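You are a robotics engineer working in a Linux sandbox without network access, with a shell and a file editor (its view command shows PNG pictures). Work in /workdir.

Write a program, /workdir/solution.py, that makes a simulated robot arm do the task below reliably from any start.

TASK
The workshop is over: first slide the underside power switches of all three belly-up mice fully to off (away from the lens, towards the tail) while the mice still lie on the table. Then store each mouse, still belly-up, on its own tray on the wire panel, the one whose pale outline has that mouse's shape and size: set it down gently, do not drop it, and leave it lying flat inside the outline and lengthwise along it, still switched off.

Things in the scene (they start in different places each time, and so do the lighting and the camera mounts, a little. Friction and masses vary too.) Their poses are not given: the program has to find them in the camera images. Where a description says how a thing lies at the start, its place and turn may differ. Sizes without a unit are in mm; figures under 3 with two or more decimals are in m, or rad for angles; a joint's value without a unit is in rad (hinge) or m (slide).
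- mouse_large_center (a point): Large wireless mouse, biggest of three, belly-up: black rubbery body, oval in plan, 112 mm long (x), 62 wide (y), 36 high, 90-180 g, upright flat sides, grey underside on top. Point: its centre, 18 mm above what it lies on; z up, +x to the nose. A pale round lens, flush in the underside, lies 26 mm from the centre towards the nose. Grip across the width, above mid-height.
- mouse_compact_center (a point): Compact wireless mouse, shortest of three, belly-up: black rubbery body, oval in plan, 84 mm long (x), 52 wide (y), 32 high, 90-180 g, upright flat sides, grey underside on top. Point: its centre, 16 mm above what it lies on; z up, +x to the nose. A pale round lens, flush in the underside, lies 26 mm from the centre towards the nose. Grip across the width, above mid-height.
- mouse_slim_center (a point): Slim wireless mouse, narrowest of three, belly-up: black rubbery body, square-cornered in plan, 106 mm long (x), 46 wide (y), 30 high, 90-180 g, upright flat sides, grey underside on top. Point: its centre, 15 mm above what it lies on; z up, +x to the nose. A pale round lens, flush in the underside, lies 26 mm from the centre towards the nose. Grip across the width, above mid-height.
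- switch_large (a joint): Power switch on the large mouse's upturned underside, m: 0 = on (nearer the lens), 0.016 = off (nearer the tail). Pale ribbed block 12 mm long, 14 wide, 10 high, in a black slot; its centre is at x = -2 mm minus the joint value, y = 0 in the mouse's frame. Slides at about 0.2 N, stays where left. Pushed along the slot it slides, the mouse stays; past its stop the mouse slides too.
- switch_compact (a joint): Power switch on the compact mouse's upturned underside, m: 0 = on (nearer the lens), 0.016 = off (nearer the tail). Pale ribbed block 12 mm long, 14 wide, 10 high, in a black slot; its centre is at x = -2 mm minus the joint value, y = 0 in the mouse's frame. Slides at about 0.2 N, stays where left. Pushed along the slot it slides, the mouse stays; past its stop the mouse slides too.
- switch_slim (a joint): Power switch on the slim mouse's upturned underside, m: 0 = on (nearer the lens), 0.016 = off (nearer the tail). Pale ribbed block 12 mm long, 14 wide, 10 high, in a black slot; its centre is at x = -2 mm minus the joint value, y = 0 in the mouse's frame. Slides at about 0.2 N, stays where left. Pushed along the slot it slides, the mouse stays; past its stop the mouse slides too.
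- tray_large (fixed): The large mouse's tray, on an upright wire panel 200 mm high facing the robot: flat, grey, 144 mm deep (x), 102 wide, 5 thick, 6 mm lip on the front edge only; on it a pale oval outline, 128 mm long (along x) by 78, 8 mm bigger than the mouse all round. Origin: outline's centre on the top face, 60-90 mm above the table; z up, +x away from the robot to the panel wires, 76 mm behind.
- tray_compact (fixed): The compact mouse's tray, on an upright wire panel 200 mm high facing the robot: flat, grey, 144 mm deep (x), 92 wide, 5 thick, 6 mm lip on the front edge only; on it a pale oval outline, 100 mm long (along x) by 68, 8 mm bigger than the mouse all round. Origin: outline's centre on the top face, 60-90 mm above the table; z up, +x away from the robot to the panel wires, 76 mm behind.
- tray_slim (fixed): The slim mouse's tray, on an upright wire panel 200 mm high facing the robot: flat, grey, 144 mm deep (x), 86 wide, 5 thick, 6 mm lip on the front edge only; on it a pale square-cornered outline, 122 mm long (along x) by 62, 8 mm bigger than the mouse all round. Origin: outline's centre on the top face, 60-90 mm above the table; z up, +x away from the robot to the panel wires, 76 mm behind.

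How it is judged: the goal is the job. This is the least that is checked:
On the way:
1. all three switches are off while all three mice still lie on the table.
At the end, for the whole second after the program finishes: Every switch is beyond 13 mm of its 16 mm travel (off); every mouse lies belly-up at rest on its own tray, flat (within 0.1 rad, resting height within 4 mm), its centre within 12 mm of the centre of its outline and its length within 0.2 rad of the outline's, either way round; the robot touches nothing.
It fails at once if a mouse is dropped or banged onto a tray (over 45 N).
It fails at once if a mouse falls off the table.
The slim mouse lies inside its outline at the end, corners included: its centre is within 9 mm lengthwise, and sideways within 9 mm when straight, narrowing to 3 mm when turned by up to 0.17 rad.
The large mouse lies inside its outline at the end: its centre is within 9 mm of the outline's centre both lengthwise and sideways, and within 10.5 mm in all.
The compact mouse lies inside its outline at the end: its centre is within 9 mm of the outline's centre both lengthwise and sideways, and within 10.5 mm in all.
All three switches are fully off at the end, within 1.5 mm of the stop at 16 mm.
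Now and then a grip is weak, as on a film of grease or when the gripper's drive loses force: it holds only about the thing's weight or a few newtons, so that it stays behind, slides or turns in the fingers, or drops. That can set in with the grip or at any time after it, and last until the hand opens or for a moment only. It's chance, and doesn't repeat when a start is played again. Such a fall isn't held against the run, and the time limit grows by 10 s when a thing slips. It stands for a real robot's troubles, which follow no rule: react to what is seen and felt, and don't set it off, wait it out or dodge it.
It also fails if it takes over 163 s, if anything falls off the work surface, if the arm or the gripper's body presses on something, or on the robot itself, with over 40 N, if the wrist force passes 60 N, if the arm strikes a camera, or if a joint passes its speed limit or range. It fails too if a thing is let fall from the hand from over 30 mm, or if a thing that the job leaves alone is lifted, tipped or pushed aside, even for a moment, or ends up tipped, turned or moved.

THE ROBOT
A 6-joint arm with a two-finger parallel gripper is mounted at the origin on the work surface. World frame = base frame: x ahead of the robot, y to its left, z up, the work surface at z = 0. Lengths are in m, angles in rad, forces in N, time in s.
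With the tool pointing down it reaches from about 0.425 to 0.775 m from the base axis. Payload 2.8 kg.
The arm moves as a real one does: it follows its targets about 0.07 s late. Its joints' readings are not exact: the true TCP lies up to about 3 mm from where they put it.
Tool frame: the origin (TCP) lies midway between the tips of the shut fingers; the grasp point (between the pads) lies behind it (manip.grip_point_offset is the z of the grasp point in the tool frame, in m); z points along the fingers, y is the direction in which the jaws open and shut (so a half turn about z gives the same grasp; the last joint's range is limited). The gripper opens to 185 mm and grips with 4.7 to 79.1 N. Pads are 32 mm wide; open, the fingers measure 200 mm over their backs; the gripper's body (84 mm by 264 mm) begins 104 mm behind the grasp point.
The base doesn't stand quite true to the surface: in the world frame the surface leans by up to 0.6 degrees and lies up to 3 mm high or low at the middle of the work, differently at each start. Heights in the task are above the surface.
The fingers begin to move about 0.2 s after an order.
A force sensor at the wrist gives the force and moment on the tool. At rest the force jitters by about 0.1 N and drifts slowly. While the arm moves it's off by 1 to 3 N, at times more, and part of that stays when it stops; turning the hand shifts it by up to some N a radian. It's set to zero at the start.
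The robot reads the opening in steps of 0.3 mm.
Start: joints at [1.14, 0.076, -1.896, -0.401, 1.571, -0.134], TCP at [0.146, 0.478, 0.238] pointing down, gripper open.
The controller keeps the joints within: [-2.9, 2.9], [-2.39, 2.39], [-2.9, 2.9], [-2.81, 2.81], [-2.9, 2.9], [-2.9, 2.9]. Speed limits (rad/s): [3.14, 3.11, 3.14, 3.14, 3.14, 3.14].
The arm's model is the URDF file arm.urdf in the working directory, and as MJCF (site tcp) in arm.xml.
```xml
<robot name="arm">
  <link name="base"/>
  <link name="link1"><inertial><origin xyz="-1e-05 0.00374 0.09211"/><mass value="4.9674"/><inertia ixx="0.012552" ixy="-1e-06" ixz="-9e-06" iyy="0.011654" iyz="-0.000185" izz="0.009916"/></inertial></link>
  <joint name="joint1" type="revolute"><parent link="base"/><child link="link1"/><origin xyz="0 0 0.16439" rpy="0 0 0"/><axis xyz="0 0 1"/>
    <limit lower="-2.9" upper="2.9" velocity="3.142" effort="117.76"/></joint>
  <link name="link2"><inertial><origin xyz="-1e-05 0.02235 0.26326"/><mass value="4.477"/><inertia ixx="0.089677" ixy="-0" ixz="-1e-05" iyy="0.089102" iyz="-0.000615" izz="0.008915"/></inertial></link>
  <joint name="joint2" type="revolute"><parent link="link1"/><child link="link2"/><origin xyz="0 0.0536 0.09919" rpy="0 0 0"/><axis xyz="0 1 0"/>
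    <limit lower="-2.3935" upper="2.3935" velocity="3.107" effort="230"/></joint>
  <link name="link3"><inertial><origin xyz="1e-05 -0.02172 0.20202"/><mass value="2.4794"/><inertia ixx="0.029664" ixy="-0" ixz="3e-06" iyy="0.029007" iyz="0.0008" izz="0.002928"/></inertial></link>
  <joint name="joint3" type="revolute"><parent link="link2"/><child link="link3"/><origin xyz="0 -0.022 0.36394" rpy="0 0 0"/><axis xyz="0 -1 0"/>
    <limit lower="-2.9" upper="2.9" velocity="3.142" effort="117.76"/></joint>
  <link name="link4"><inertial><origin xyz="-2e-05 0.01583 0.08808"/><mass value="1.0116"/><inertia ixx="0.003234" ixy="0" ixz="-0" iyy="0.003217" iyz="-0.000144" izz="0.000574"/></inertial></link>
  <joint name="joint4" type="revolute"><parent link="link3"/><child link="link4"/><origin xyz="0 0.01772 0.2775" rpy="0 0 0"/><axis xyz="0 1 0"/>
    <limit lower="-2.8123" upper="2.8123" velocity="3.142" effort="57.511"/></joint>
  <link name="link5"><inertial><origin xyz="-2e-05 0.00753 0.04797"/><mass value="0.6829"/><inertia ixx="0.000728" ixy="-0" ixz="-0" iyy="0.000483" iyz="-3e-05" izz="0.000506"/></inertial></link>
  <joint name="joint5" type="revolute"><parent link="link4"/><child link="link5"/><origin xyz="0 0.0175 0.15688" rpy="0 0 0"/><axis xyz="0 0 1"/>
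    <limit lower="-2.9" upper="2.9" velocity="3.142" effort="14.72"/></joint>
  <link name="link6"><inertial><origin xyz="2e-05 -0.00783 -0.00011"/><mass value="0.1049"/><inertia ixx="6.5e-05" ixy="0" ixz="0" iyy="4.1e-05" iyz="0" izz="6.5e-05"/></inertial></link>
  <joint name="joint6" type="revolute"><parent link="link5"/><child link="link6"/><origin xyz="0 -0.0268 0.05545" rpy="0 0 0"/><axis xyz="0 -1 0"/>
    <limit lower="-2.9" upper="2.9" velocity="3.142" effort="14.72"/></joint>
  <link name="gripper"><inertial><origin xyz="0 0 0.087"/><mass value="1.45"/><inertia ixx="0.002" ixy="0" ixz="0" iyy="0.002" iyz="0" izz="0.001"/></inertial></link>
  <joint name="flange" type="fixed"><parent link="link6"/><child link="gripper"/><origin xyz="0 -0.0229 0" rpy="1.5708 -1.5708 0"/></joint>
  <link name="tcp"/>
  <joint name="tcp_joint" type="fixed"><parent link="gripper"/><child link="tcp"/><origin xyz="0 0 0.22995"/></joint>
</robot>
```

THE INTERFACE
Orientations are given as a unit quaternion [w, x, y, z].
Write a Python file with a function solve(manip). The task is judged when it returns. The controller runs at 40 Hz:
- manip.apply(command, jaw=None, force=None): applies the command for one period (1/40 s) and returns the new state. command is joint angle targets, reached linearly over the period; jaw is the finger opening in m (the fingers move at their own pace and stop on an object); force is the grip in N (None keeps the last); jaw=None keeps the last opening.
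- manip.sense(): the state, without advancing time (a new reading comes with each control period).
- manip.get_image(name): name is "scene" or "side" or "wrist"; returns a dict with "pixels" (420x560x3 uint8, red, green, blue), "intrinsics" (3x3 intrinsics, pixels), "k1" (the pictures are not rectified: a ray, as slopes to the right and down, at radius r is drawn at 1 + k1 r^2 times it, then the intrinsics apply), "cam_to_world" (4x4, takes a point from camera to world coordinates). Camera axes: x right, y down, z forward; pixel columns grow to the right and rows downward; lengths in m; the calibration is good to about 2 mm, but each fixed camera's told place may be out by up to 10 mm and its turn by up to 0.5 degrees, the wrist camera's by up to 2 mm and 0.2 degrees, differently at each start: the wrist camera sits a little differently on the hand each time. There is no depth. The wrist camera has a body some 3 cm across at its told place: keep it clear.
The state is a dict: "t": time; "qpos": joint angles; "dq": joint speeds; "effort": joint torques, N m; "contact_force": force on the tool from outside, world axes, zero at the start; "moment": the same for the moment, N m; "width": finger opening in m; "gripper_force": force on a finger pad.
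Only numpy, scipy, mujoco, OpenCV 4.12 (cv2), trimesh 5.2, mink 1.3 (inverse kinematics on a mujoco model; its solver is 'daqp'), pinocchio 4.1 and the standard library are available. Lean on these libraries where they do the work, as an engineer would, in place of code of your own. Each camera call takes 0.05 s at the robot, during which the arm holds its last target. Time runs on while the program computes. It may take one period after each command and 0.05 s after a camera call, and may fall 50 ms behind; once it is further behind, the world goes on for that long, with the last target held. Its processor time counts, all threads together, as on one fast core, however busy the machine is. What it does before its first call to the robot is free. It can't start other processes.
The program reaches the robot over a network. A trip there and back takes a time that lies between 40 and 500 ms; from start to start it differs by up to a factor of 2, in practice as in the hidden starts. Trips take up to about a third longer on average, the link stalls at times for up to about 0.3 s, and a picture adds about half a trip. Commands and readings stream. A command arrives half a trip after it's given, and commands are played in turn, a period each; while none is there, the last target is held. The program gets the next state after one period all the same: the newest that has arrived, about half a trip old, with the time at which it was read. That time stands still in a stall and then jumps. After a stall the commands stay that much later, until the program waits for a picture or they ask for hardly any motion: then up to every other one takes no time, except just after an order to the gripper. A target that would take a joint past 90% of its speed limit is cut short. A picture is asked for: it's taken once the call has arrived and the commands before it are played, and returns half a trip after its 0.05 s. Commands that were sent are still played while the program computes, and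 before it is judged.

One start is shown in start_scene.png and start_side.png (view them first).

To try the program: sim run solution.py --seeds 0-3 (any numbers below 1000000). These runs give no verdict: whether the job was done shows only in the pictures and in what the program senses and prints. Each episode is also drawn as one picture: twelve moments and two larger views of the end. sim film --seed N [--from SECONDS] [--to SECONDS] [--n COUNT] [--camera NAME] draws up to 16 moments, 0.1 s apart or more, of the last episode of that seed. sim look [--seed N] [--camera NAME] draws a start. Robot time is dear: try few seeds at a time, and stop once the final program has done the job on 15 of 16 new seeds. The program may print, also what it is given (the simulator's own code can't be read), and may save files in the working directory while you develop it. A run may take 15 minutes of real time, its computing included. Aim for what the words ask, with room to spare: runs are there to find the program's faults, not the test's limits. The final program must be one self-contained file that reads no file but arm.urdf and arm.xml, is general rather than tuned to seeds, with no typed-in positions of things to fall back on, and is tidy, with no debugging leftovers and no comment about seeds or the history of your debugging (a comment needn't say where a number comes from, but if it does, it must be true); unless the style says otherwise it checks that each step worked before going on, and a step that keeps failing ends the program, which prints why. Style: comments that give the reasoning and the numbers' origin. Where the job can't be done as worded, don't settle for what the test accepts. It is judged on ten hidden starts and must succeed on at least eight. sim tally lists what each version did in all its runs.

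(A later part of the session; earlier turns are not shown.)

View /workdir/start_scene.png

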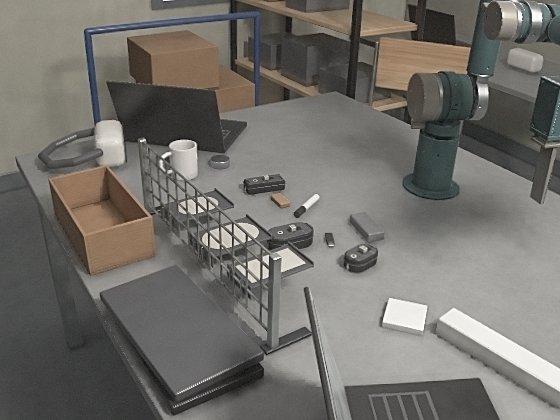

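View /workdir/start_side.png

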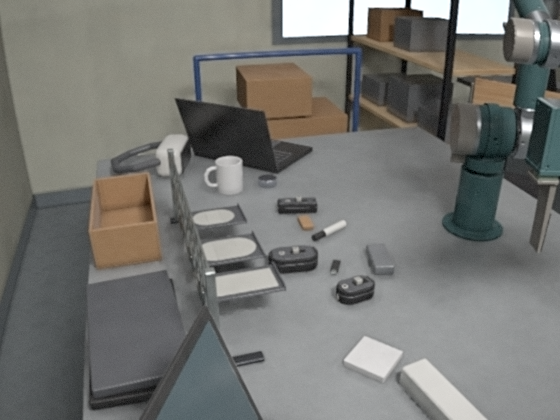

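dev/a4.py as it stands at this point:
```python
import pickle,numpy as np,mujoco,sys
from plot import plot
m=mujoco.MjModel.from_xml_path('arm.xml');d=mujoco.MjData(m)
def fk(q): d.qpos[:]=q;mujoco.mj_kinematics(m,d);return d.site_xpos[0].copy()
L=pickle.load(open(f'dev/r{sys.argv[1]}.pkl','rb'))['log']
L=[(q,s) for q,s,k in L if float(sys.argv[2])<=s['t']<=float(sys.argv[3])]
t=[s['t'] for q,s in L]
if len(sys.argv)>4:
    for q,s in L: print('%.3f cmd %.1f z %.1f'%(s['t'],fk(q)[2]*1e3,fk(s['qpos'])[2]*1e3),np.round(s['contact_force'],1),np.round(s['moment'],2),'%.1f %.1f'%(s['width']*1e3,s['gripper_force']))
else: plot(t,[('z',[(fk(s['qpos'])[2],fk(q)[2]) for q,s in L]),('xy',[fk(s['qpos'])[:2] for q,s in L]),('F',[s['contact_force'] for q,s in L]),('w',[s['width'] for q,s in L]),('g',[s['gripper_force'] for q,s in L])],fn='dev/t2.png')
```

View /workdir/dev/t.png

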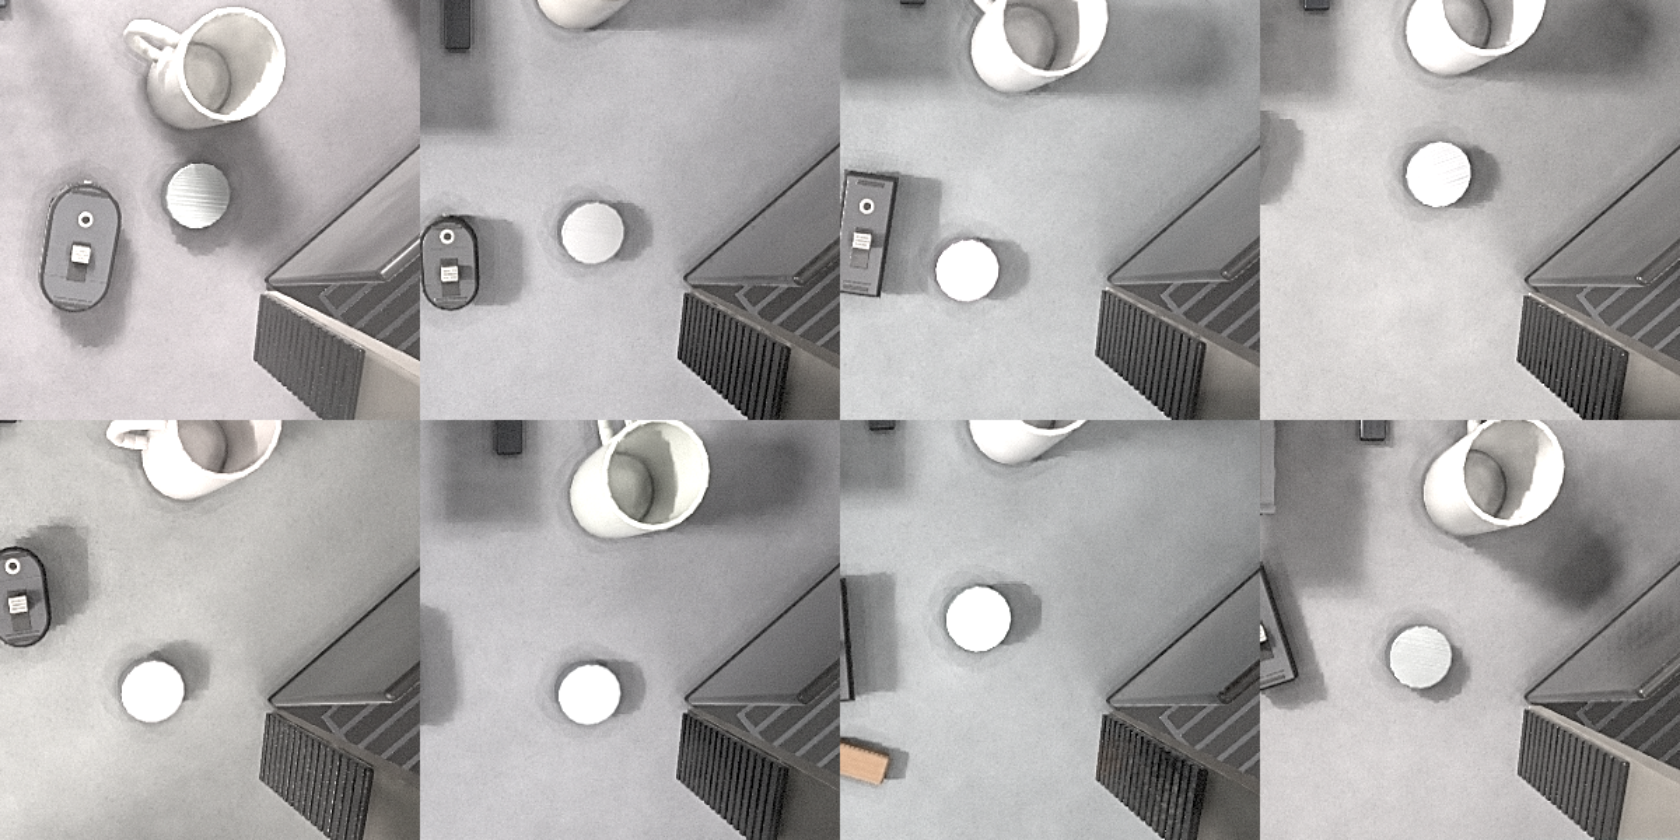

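```bash
cd /workdir; cat > dev/inj.py <<'E'

# development only: let go of each mouse once, at a different point of its first carry
_step = Arm.step
_plan = ['lateral', 'above', 'lip']; _st = dict(n=0, left=0, job=None, kind=None, seen=set())
_carry = Job.carry
def carry(self, kind, held):
    _st['job'] = self; _st['kind'] = kind; _st['mode'] = None; _st['y0'] = self.arm.position[1]
    if kind not in _st['seen']: _st['mode'] = _plan[len(_st['seen'])]; _st['seen'].add(kind)
    _carry(self, kind, held)
Job.carry = carry
def step(self, **g):
    if _st.get('mode') and self.least_width:
        k = _st['kind']; tray = _st['job'].trays[k]; p = place(np.linalg.inv(tray), self.position); m = _st['mode']
        if (m == 'lateral' and self.position[2] > 0.078 and abs(self.position[1]-_st['y0']) > 0.01) or (m == 'above' and p[0] > -0.06 and abs(p[1]) < .01) or (m == 'lip' and p[0] > -0.129 and abs(p[1]) < .003):
            print('INJECT', m, self.state['t'], p); _st['mode'] = None; _st['left'] = 8; g = dict(jaw=k.width + 0.002)
    elif _st['left']:
        _st['left'] -= 1
        if not _st['left'] and not g: g = dict(jaw=self.opening)
    _step(self, **g)
Arm.step = step
E
cat dev/full.py dev/inj.py dev/rec.py > dev/try_inj.py; sim run dev/try_inj.py --seeds 9 > dev/o1.txt; grep -v -e pale -e moved dev/o1.txt
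```

```text
seed 9: ran (133.6 s, 2.38 s of it while the program computed)
  peaks (forces smoothed over 0.04 s; joint_speed as a share of its limit): {'wrist_N': 14.52, 'joint_speed': 0.57}
  printed:
    tray large [0.5966 0.0884 0.0856] 0.041 1.0
    tray compact [ 0.6034 -0.0668  0.0752] 0.041 1.0
    tray slim [ 0.6104 -0.2218  0.0914] 0.042 1.0
       lens [0.84, 0.41, 0.32] large [0.5001 0.0246 0.0361] -0.021 [ 0.0035 -0.0137]
       lens [0.36, 0.52, 0.94] slim [ 0.474  -0.213   0.0322] 0.324 [ 0.0011 -0.0172]
       lens [0.46, 0.98, 0.41] compact [0.4735 0.2373 0.0314] 0.129 [ 0.0095 -0.0012]
       mount [ 0.0003 -0.0007]
     13.3 s  compact mouse: switch at 1.3 mm
     17.8 s  compact mouse: switch at 15.7 mm
     19.2 s  large mouse: switch at 1.1 mm
     23.8 s  large mouse: switch at 15.7 mm
     25.3 s  slim mouse: switch at 0.3 mm
     29.8 s  slim mouse: switch at 15.6 mm
       lens [0.92, 0.46, 0.38] large [0.4981 0.0254 0.037 ] -0.016 [-0.0008  0.0115]
       lens [0.53, 0.66, 1.0] slim [ 0.472  -0.2126  0.0325] 0.325 [-0.0014 -0.0001]
       off [-0.1007 -0.0597 -0.0847] -0.057
       grip 0.0 0
     35.7 s     hold d=[-0.0011  0.0005 -0.0004] rot=[ 0.0003  0.021  -0.    ] s=0.84 Fz=-1.9 g=30.0
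    INJECT lateral 36.925 [-0.1372 -0.0457  0.0053]
     37.6 s  large mouse: it has fallen from the fingers
       lens [1.0, 0.48, 0.36] large [0.4631 0.0742 0.0372] -0.175 [-0.0011 -0.0014]
       lens [0.48, 0.95, 0.44] compact [0.4718 0.2379 0.0317] 0.144 [-0.0188 -0.013 ]
     43.1 s  large mouse: switch at 12.4 mm
     47.2 s  large mouse: switch at 15.7 mm
       off [-0.1347 -0.0089 -0.0844] -0.217
       grip 0.0 0
     51.7 s     hold d=[-0.0015  0.0004 -0.0004] rot=[0.0016 0.0157 0.0017] s=0.98 Fz=-1.6 g=30.0
     53.2 s     hold d=[ 0.0005 -0.0004  0.0003] rot=[ 0.0001  0.0042 -0.0022] s=0.96 Fz=-2.3 g=30.0
     58.9 s     touch 0.0009 F 7.8
       lens [0.57, 0.97, 0.55] compact [0.471  0.2385 0.0306] 0.134 [ 0.002  -0.0034]
       lens [1.0, 0.47, 0.43] large [0.5972 0.0897 0.1222] 0.041 [-0.0053 -0.0066]
       off [0.001  0.0005 0.0006] 0.0
     61.9 s  large mouse: stored
       lens [0.4, 0.6, 1.0] slim [ 0.4719 -0.213   0.0329] 0.328 [ 0.0024 -0.01  ]
       off [-0.1376  0.0138 -0.0885] 0.285
       grip 0.0 0
     67.9 s     hold d=[-0.0002  0.0009  0.0003] rot=[ 0.0003  0.0399 -0.0043] s=0.98 Fz=-1.8 g=30.0
     69.3 s     hold d=[0.0004 0.0003 0.0001] rot=[ 0.0009 -0.009   0.0011] s=0.97 Fz=-1.7 g=30.0
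    INJECT above 69.7417 [-0.0541 -0.0007  0.0281]
     70.3 s  slim mouse: it has fallen from the fingers
       lens [0.61, 0.59, 1.0] slim [ 0.6013 -0.2194  0.1214] 0.075 [ 0.0048 -0.0089]
     76.0 s  slim mouse: switch at 14.7 mm
     79.2 s  slim mouse: switch at 15.7 mm
       off [-0.0094  0.0015  0.0001] 0.037
       grip 0.0 0
     83.2 s     hold d=[-0.0006  0.0007  0.0013] rot=[ 0.0014  0.0236 -0.0028] s=0.97 Fz=-1.4 g=30.0
     88.7 s     touch -0.0000 F 8.5
       lens [0.6, 0.57, 1.0] slim [ 0.6104 -0.2215  0.1215] 0.043 [ 0.0044 -0.008 ]
       off [ 0.0004 -0.0005  0.0001] 0.001
     91.7 s  slim mouse: stored
       lens [0.45, 0.99, 0.35] compact [0.4712 0.238  0.0323] 0.127 [-0.0089  0.0072]
       off [-0.1192  0.3092 -0.0749] 0.086
       grip 0.0 0
     98.0 s     hold d=[-0.0012  0.0004 -0.0004] rot=[-0.0021  0.0113 -0.001 ] s=0.98 Fz=-1.7 g=30.0
    INJECT lip 100.1583 [-0.1226  0.003   0.0285]
    100.6 s     hold d=[ 0.0014  0.0004 -0.0125] rot=[-0.      0.2485 -0.0212] s=0.75 Fz=-0.0 g=0.0
    100.8 s  compact mouse: it has fallen from the fingers
       lens [0.4, 0.99, 0.37] compact [ 0.4876 -0.0377  0.0339] 0.587 [-0.023   0.0031]
       lens [0.39, 0.99, 0.35] compact [ 0.4873 -0.0378  0.0347] 0.583 [-0.0118 -0.0016]
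    108.0 s  compact mouse: switch at 10.0 mm
    112.2 s  compact mouse: switch at 15.4 mm
       off [-0.1151  0.0319 -0.0728] 0.547
       grip 0.0 0
    116.7 s     hold d=[-0.001   0.0007 -0.0012] rot=[-0.0011  0.0018 -0.0002] s=0.92 Fz=-2.0 g=30.0
    118.6 s     hold d=[-0.0001 -0.0001 -0.0003] rot=[-0.005   0.0076  0.0022] s=0.98 Fz=-1.8 g=30.0
    124.1 s     touch 0.0015 F 5.1
       lens [0.44, 1.0, 0.45] compact [ 0.604  -0.0662  0.1082] 0.037 [-0.0147 -0.0115]
       lens [0.97, 0.45, 0.4] large [0.5974 0.0897 0.122 ] 0.045 [-0.0041 -0.0098]
       off [ 0.0009 -0.0002  0.001 ] -0.004
    127.0 s  compact mouse: stored
       lens [1.0, 0.47, 0.32] large [0.5972 0.0897 0.1223] 0.041 [-0.0027 -0.0066]
       lens [0.54, 1.0, 0.45] compact [ 0.6038 -0.0663  0.1077] 0.028 [-0.0159 -0.0168]
       off [0.001  0.0005 0.0007] 0.0
    129.4 s  large mouse: stored
       lens [0.57, 0.6, 1.0] slim [ 0.6105 -0.2215  0.1216] 0.044 [ 0.0062 -0.0071]
       lens [0.47, 0.99, 0.41] compact [ 0.6042 -0.0664  0.1074] 0.049 [-0.0065 -0.0027]
       off [ 0.0004 -0.0005  0.0002] 0.002
    131.9 s  slim mouse: stored
    131.9 s  done: all three mice are switched off and stored
    saved 8
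seed 9 drawn, picture: /workdir/pics/film_12_9.png
1 run
```

View /workdir/pics/film_12_9.png

```bash
cd /workdir; python dev/a4.py 8 52 60; grep pale dev/o1.txt | tr '\n' ';'
```

View /workdir/dev/t2.png

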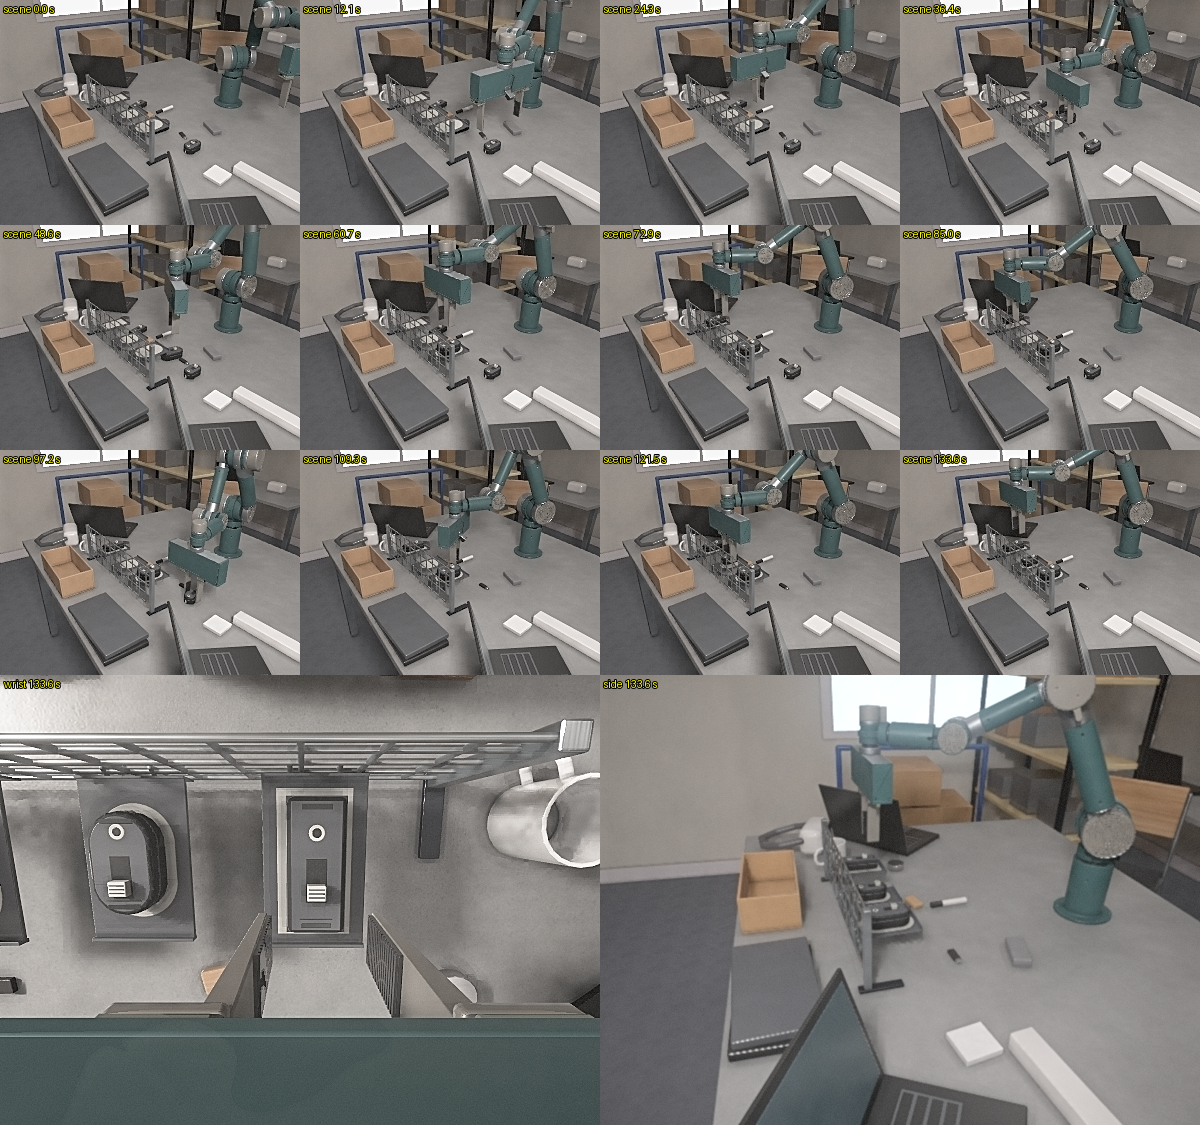

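```text
       pale -9.0 2.5;       pale -23.7 -11.6;       pale -8.8 2.7;       pale -23.6 -11.8;       pale -8.2 3.6;       pale -23.6 -11.6;       pale -23.6 -11.8;       pale -20.3 -8.5;       pale -20.3 -8.5;       pale -23.6 -11.8;       pale -23.7 -11.5;       pale -23.4 -11.4;       pale -22.3 -10.5;       pale -22.6 -10.7;       pale -23.6 -11.7;       pale -23.5 -11.5;       pale -23.8 -11.6;       pale -17.9 -5.6;       pale -17.9 -6.0;       pale -23.4 -11.3;       pale -23.5 -11.5;       pale -23.5 -11.7;       pale -23.4 -11.6;
```

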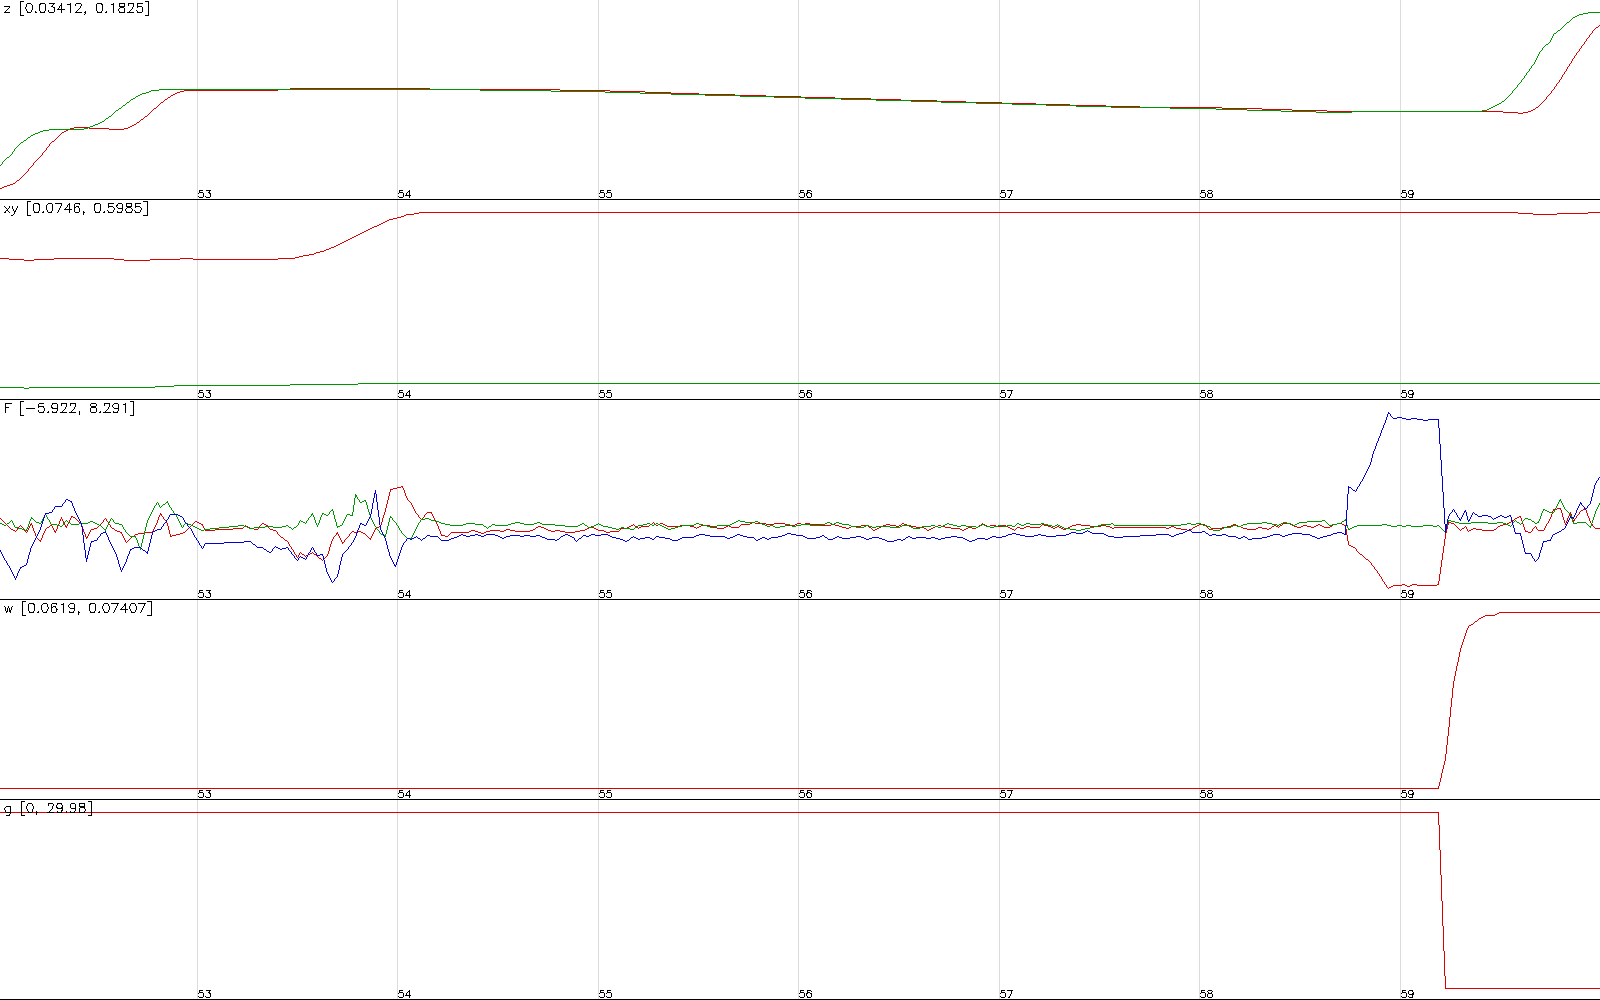

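```bash
cd /workdir; time (for s in $(seq 100 147); do f=$(sim look --seed $s --camera side | awk '{print $2}'); mv $f dev/side_$s.png; done); python - <<'E'
import cv2,numpy as np
for k in range(2):
    ims=[]
    for s in range(100+24*k,124+24*k):
        im=cv2.resize(cv2.imread(f'dev/side_{s}.png')[165:335,190:390],None,fx=1.6,fy=1.6,interpolation=cv2.INTER_CUBIC);cv2.putText(im,str(s),(5,20),0,.6,(0,0,255),2);ims.append(im)
    cv2.imwrite(f'dev/m{k}.png',np.vstack([np.hstack(ims[i:i+6]) for i in range(0,24,6)]))
E
```

View /workdir/dev/m0.png

View /workdir/dev/m1.png

```text

real	3m4.825s
user	0m2.581s
sys	0m1.103s
```

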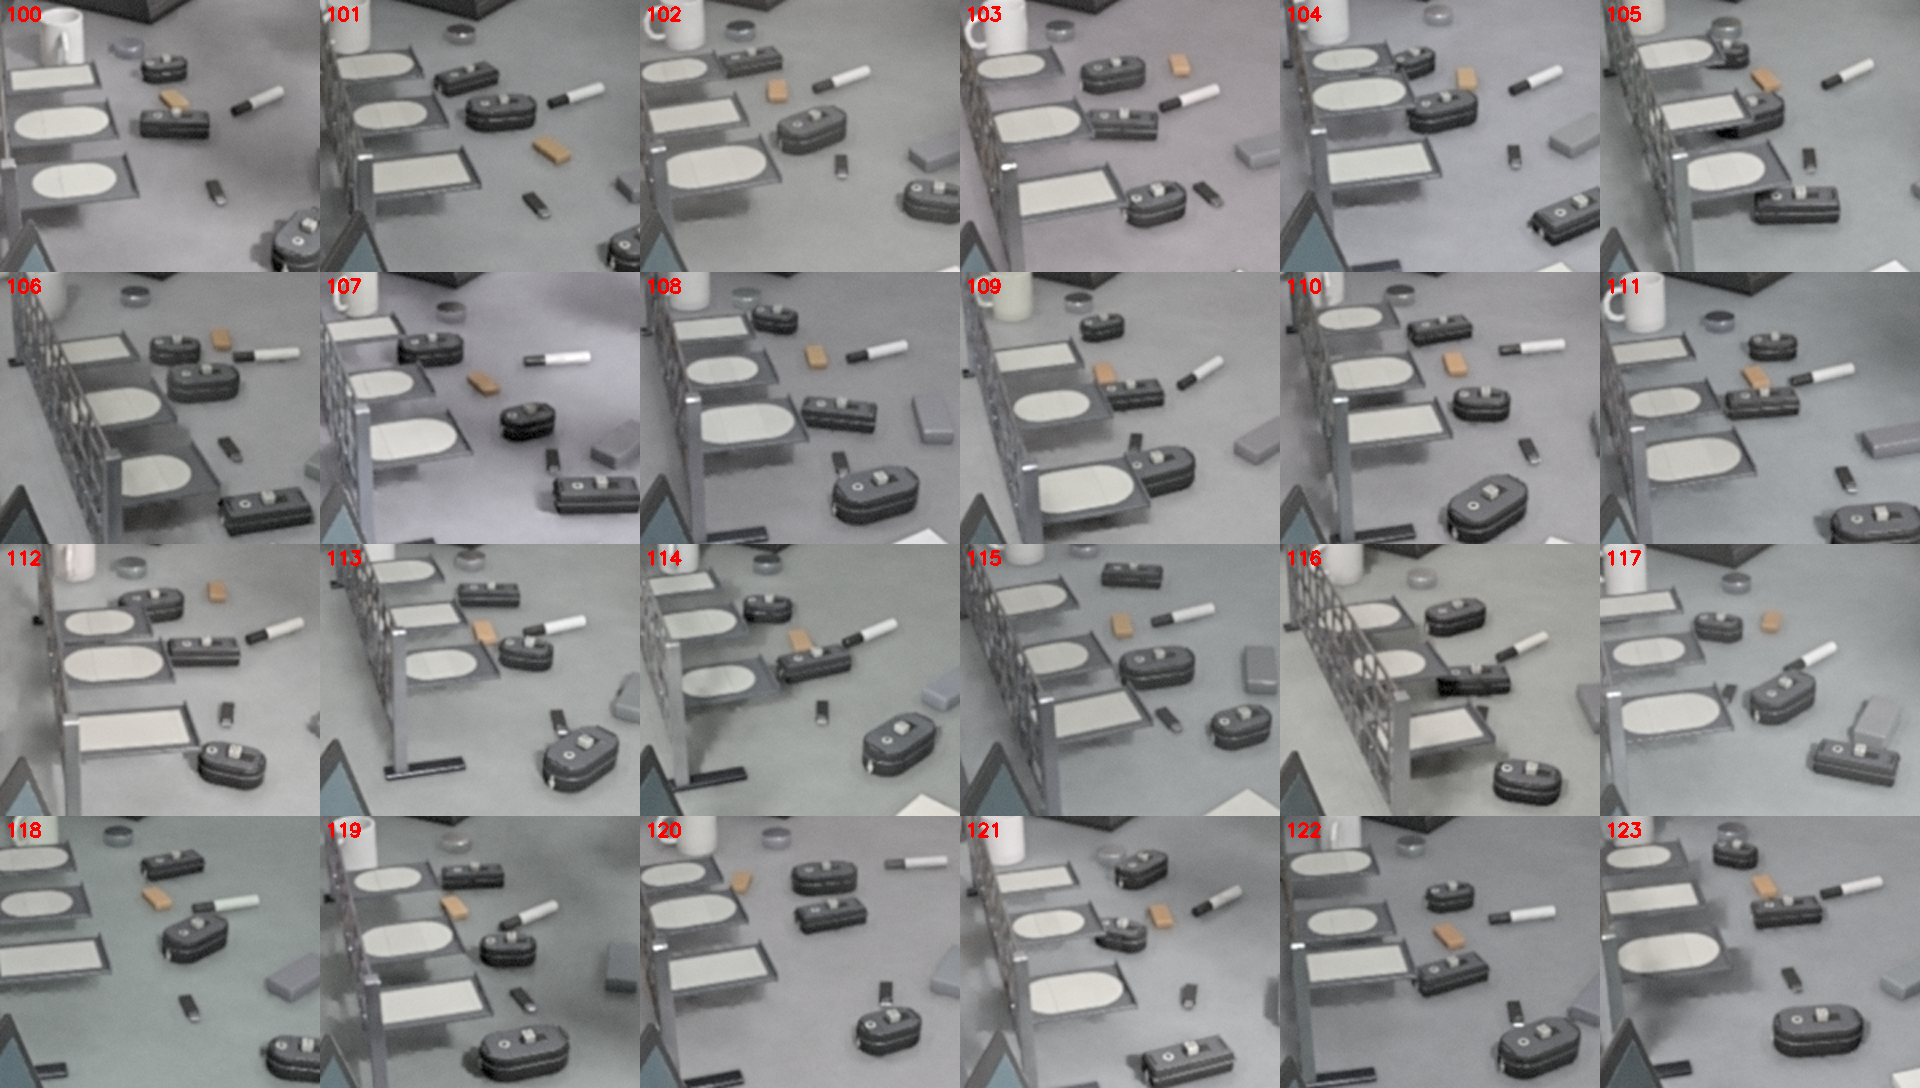

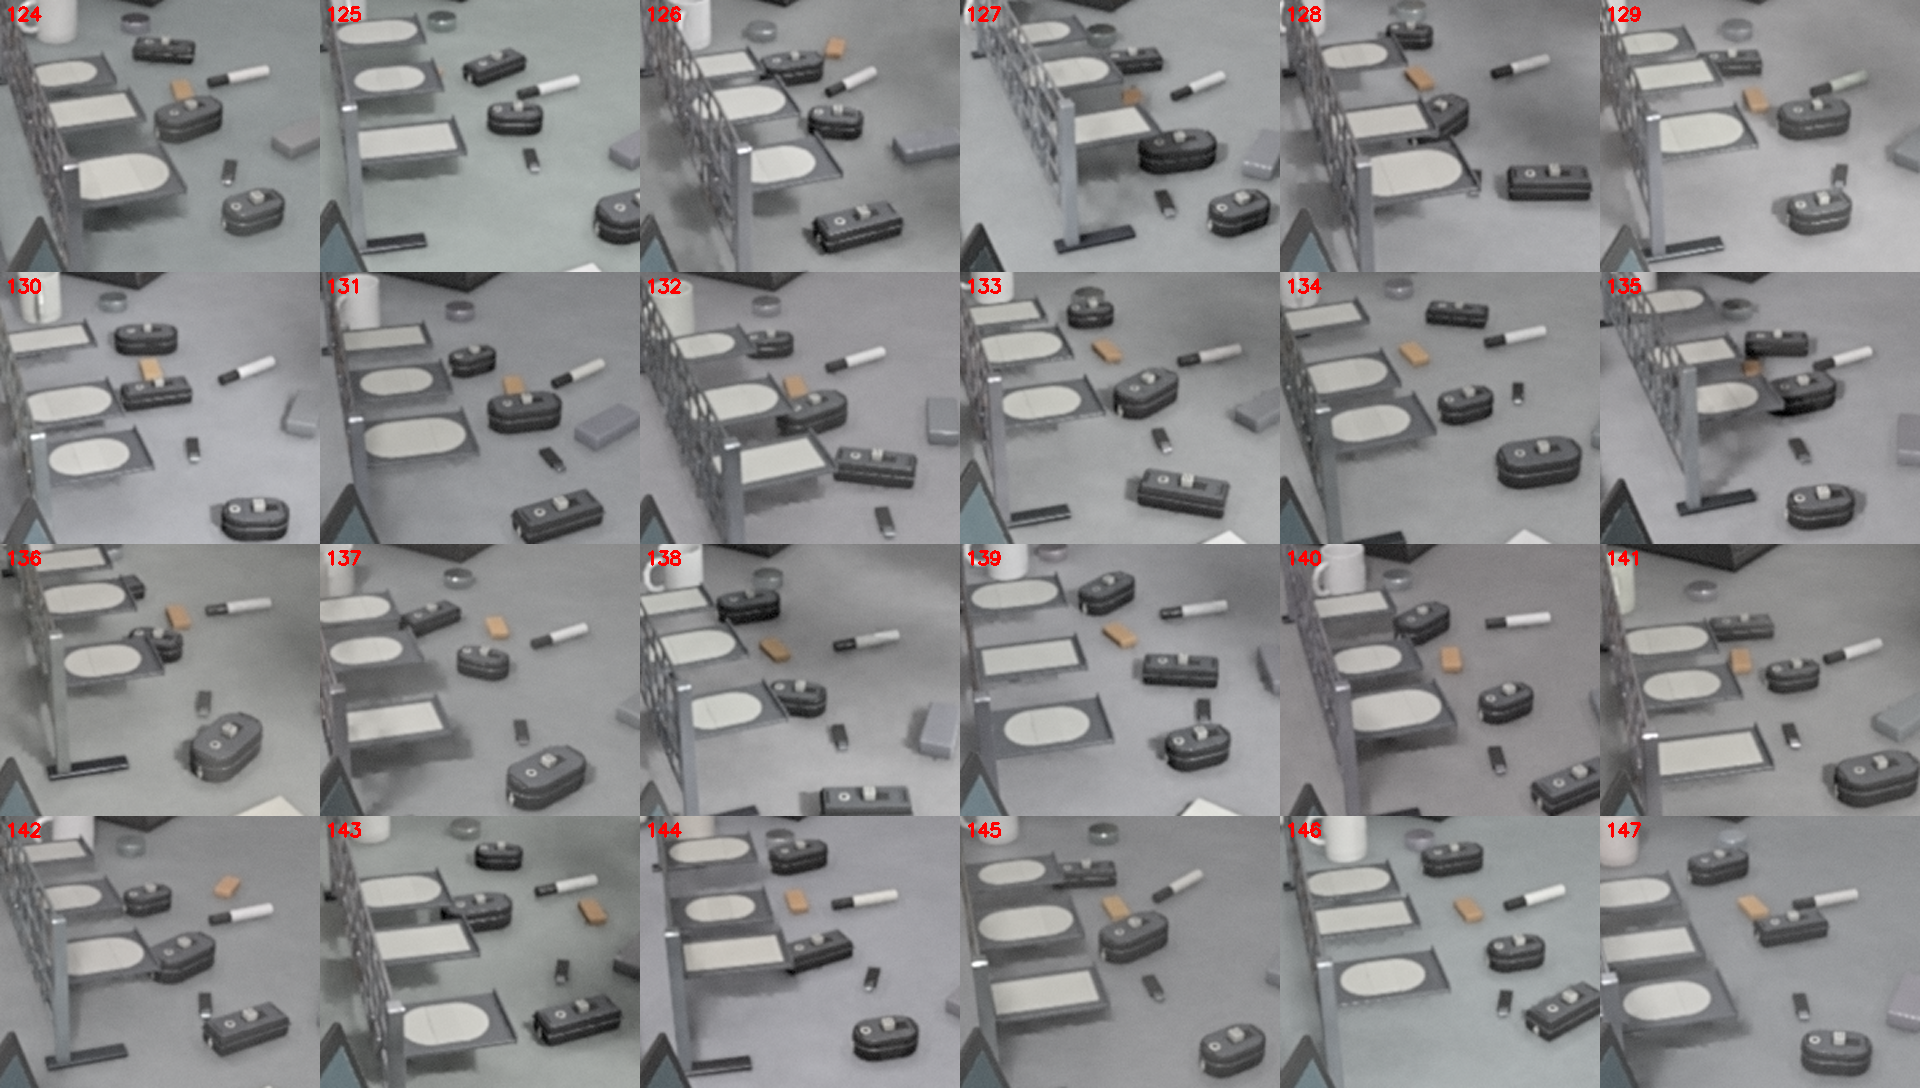

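```bash
cd /workdir; cat > dev/surv.py <<'E'

def run(self):
    self.find_everything()
    for k, m in self.mice.items():
        print(k.name, [place(np.linalg.inv(t), m[:3,3])[:2] + [.068, 0] for t in self.trays.values()])
Job.run = run
E
cat dev/full.py dev/surv.py dev/rec.py > dev/try_s.py; for s in 105 136 143 128 132 111; do sim run dev/try_s.py --seeds $s | grep -v -e peaks -e printed -e drawn -e '^1 run'; done
```

```text
seed 105: ran (22.81 s, 0.77 s of it while the program computed)
    tray large [ 0.5902 -0.14    0.0908] 0.002 1.0
    tray compact [0.5894 0.1706 0.0802] 0.003 1.0
    tray slim [0.5897 0.0152 0.0735] 0.003 1.0
       lens [0.82, 0.35, 0.3] large [ 0.4964 -0.0379  0.0398] 0.19 [-0.0017 -0.0125]
       lens [0.44, 1.0, 0.36] compact [ 0.4793 -0.2422  0.0366] -0.4 [ 0.002  -0.0189]
    tray large [ 0.5903 -0.1399  0.091 ] 0.003 1.0
    tray compact [0.5893 0.1706 0.0803] 0.004 1.0
    tray slim [0.5898 0.0153 0.0734] 0.002 1.0
       lens [0.82, 0.3, 0.29] large [ 0.4963 -0.0378  0.0398] 0.188 [ 0.0023 -0.015 ]
       lens [0.4, 1.0, 0.46] compact [ 0.4794 -0.2422  0.0367] -0.4 [ 0.0038 -0.0036]
    Stopped: not found: slim mouse
    saved 9
seed 136: ran (22.07 s, 1.29 s of it while the program computed)
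    tray large [ 0.5885 -0.0811  0.0871] -0.023 1.0
    tray compact [0.5918 0.0743 0.075 ] -0.026 1.0
    tray slim [ 0.5853 -0.2364  0.0761] -0.023 1.0
       lens [1.0, 0.51, 0.36] large [0.4688 0.2197 0.0355] 0.617 [ 0.0076 -0.0071]
       lens [0.34, 0.83, 0.34] compact [ 0.4865 -0.0399  0.0307] -0.539 [ 0.0093 -0.0058]
    tray large [ 0.5884 -0.0809  0.0872] -0.023 1.0
    tray compact [0.5915 0.0745 0.0749] -0.021 1.0
    tray slim [ 0.5851 -0.2363  0.0758] -0.022 1.0
       lens [1.0, 0.44, 0.36] large [0.4686 0.2198 0.0352] 0.617 [ 0.0088 -0.0151]
       lens [0.28, 0.76, 0.28] compact [ 0.4863 -0.0397  0.0308] -0.541 [ 0.0097 -0.0025]
    Stopped: not found: slim mouse
    saved 10
seed 143: ran (11.83 s, 0.62 s of it while the program computed)
    tray large [ 0.6257 -0.0572  0.0699] 0.024 1.0
    tray compact [0.6178 0.2534 0.0716] 0.022 1.0
    tray slim [0.6216 0.098  0.0818] 0.025 1.0
       lens [0.43, 0.57, 0.97] slim [0.4385 0.2102 0.029 ] 0.172 [ 0.0105 -0.0278]
       lens [0.98, 0.5, 0.32] large [ 0.504  -0.0641  0.0335] 0.08 [ 0.009  -0.0006]
       lens [0.35, 1.0, 0.38] compact [ 0.4227 -0.2435  0.0283] -0.24 [ 0.0104 -0.0078]
    slim [array([-0.1127,  0.2717]), array([-0.1121, -0.0394]), array([-0.1122,  0.1167])]
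    large [array([-0.0538, -0.0041]), array([-0.0527, -0.315 ]), array([-0.0536, -0.1591])]
    compact [array([-0.1393, -0.1815]), array([-0.1379, -0.4926]), array([-0.1393, -0.3364])]
    saved 11
seed 128: ran (12.22 s, 0.73 s of it while the program computed)
    tray large [0.6013 0.2125 0.088 ] -0.018 1.0
    tray compact [ 0.5961 -0.0981  0.0857] -0.025 0.99
    tray slim [0.5988 0.0573 0.0632] -0.017 1.0
       lens [0.46, 0.6, 0.99] slim [0.4035 0.189  0.0301] -0.283 [ 0.0045 -0.037 ]
       lens [0.87, 0.33, 0.32] large [0.4965 0.0061 0.035 ] 0.621 [ 0.0089 -0.0158]
       lens [0.37, 1.0, 0.42] compact [ 0.4587 -0.2787  0.0319] -0.387 [-0.0005  0.0044]
    slim [array([-0.1293, -0.027 ]), array([-0.1317,  0.2822]), array([-0.1295,  0.1284])]
    large [array([-0.0331, -0.2083]), array([-0.0342,  0.1016]), array([-0.0334, -0.053 ])]
    compact [array([-0.0658, -0.4937]), array([-0.0649, -0.184 ]), array([-0.0662, -0.3384])]
    saved 12
seed 132: ran (12.38 s, 0.87 s of it while the program computed)
    tray large [0.5962 0.0477 0.0803] 0.06 1.0
    tray compact [ 0.6056 -0.1073  0.0944] 0.058 0.99
    tray slim [0.5866 0.2028 0.0816] 0.061 1.0
       lens [0.5, 0.59, 0.98] slim [0.4348 0.1687 0.0327] -0.503 [ 0.0126 -0.0186]
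       lens [0.97, 0.48, 0.35] large [0.4728 0.0184 0.0389] 0.257 [ 0.0093 -0.0154]
       lens [0.46, 1.0, 0.38] compact [ 0.4713 -0.2234  0.0366] -0.198 [ 0.0146 -0.0216]
       lens [0.14, 0.17, 0.27] slim [0.4748 0.0929 0.1325] -0.498 [-0.0044 -0.0964]
    slim [array([-0.0859,  0.1305]), array([-0.0867,  0.2855]), array([-0.0856, -0.0247])]
    large [array([-0.057 , -0.0219]), array([-0.0573,  0.1332]), array([-0.0568, -0.1771])]
    compact [array([-0.0729, -0.2631]), array([-0.0727, -0.1081]), array([-0.0731, -0.4183])]
    saved 13
seed 111: ran (11.89 s, 0.35 s of it while the program computed)
    tray large [0.6367 0.1566 0.0699] 0.031 1.0
    tray compact [0.6417 0.0014 0.0643] 0.029 1.0
    tray slim [ 0.6465 -0.1538  0.07  ] 0.032 1.0
       lens [0.47, 0.56, 0.92] slim [ 0.4901 -0.0398  0.0329] -0.089 [ 0.0096 -0.0023]
       lens [0.43, 0.99, 0.41] compact [ 0.4232 -0.2173  0.0361] -0.152 [ 0.0165 -0.0099]
       lens [1.0, 0.4, 0.39] large [0.4396 0.2853 0.0376] -0.125 [ 0.0017 -0.0129]
    slim [array([-0.0846, -0.1917]), array([-0.0847, -0.0367]), array([-0.0847,  0.1189])]
    compact [array([-0.1571, -0.367 ]), array([-0.1568, -0.2121]), array([-0.1572, -0.0564])]
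    large [array([-0.125 ,  0.1348]), array([-0.1257,  0.2898]), array([-0.125 ,  0.4454])]
    saved 14
```

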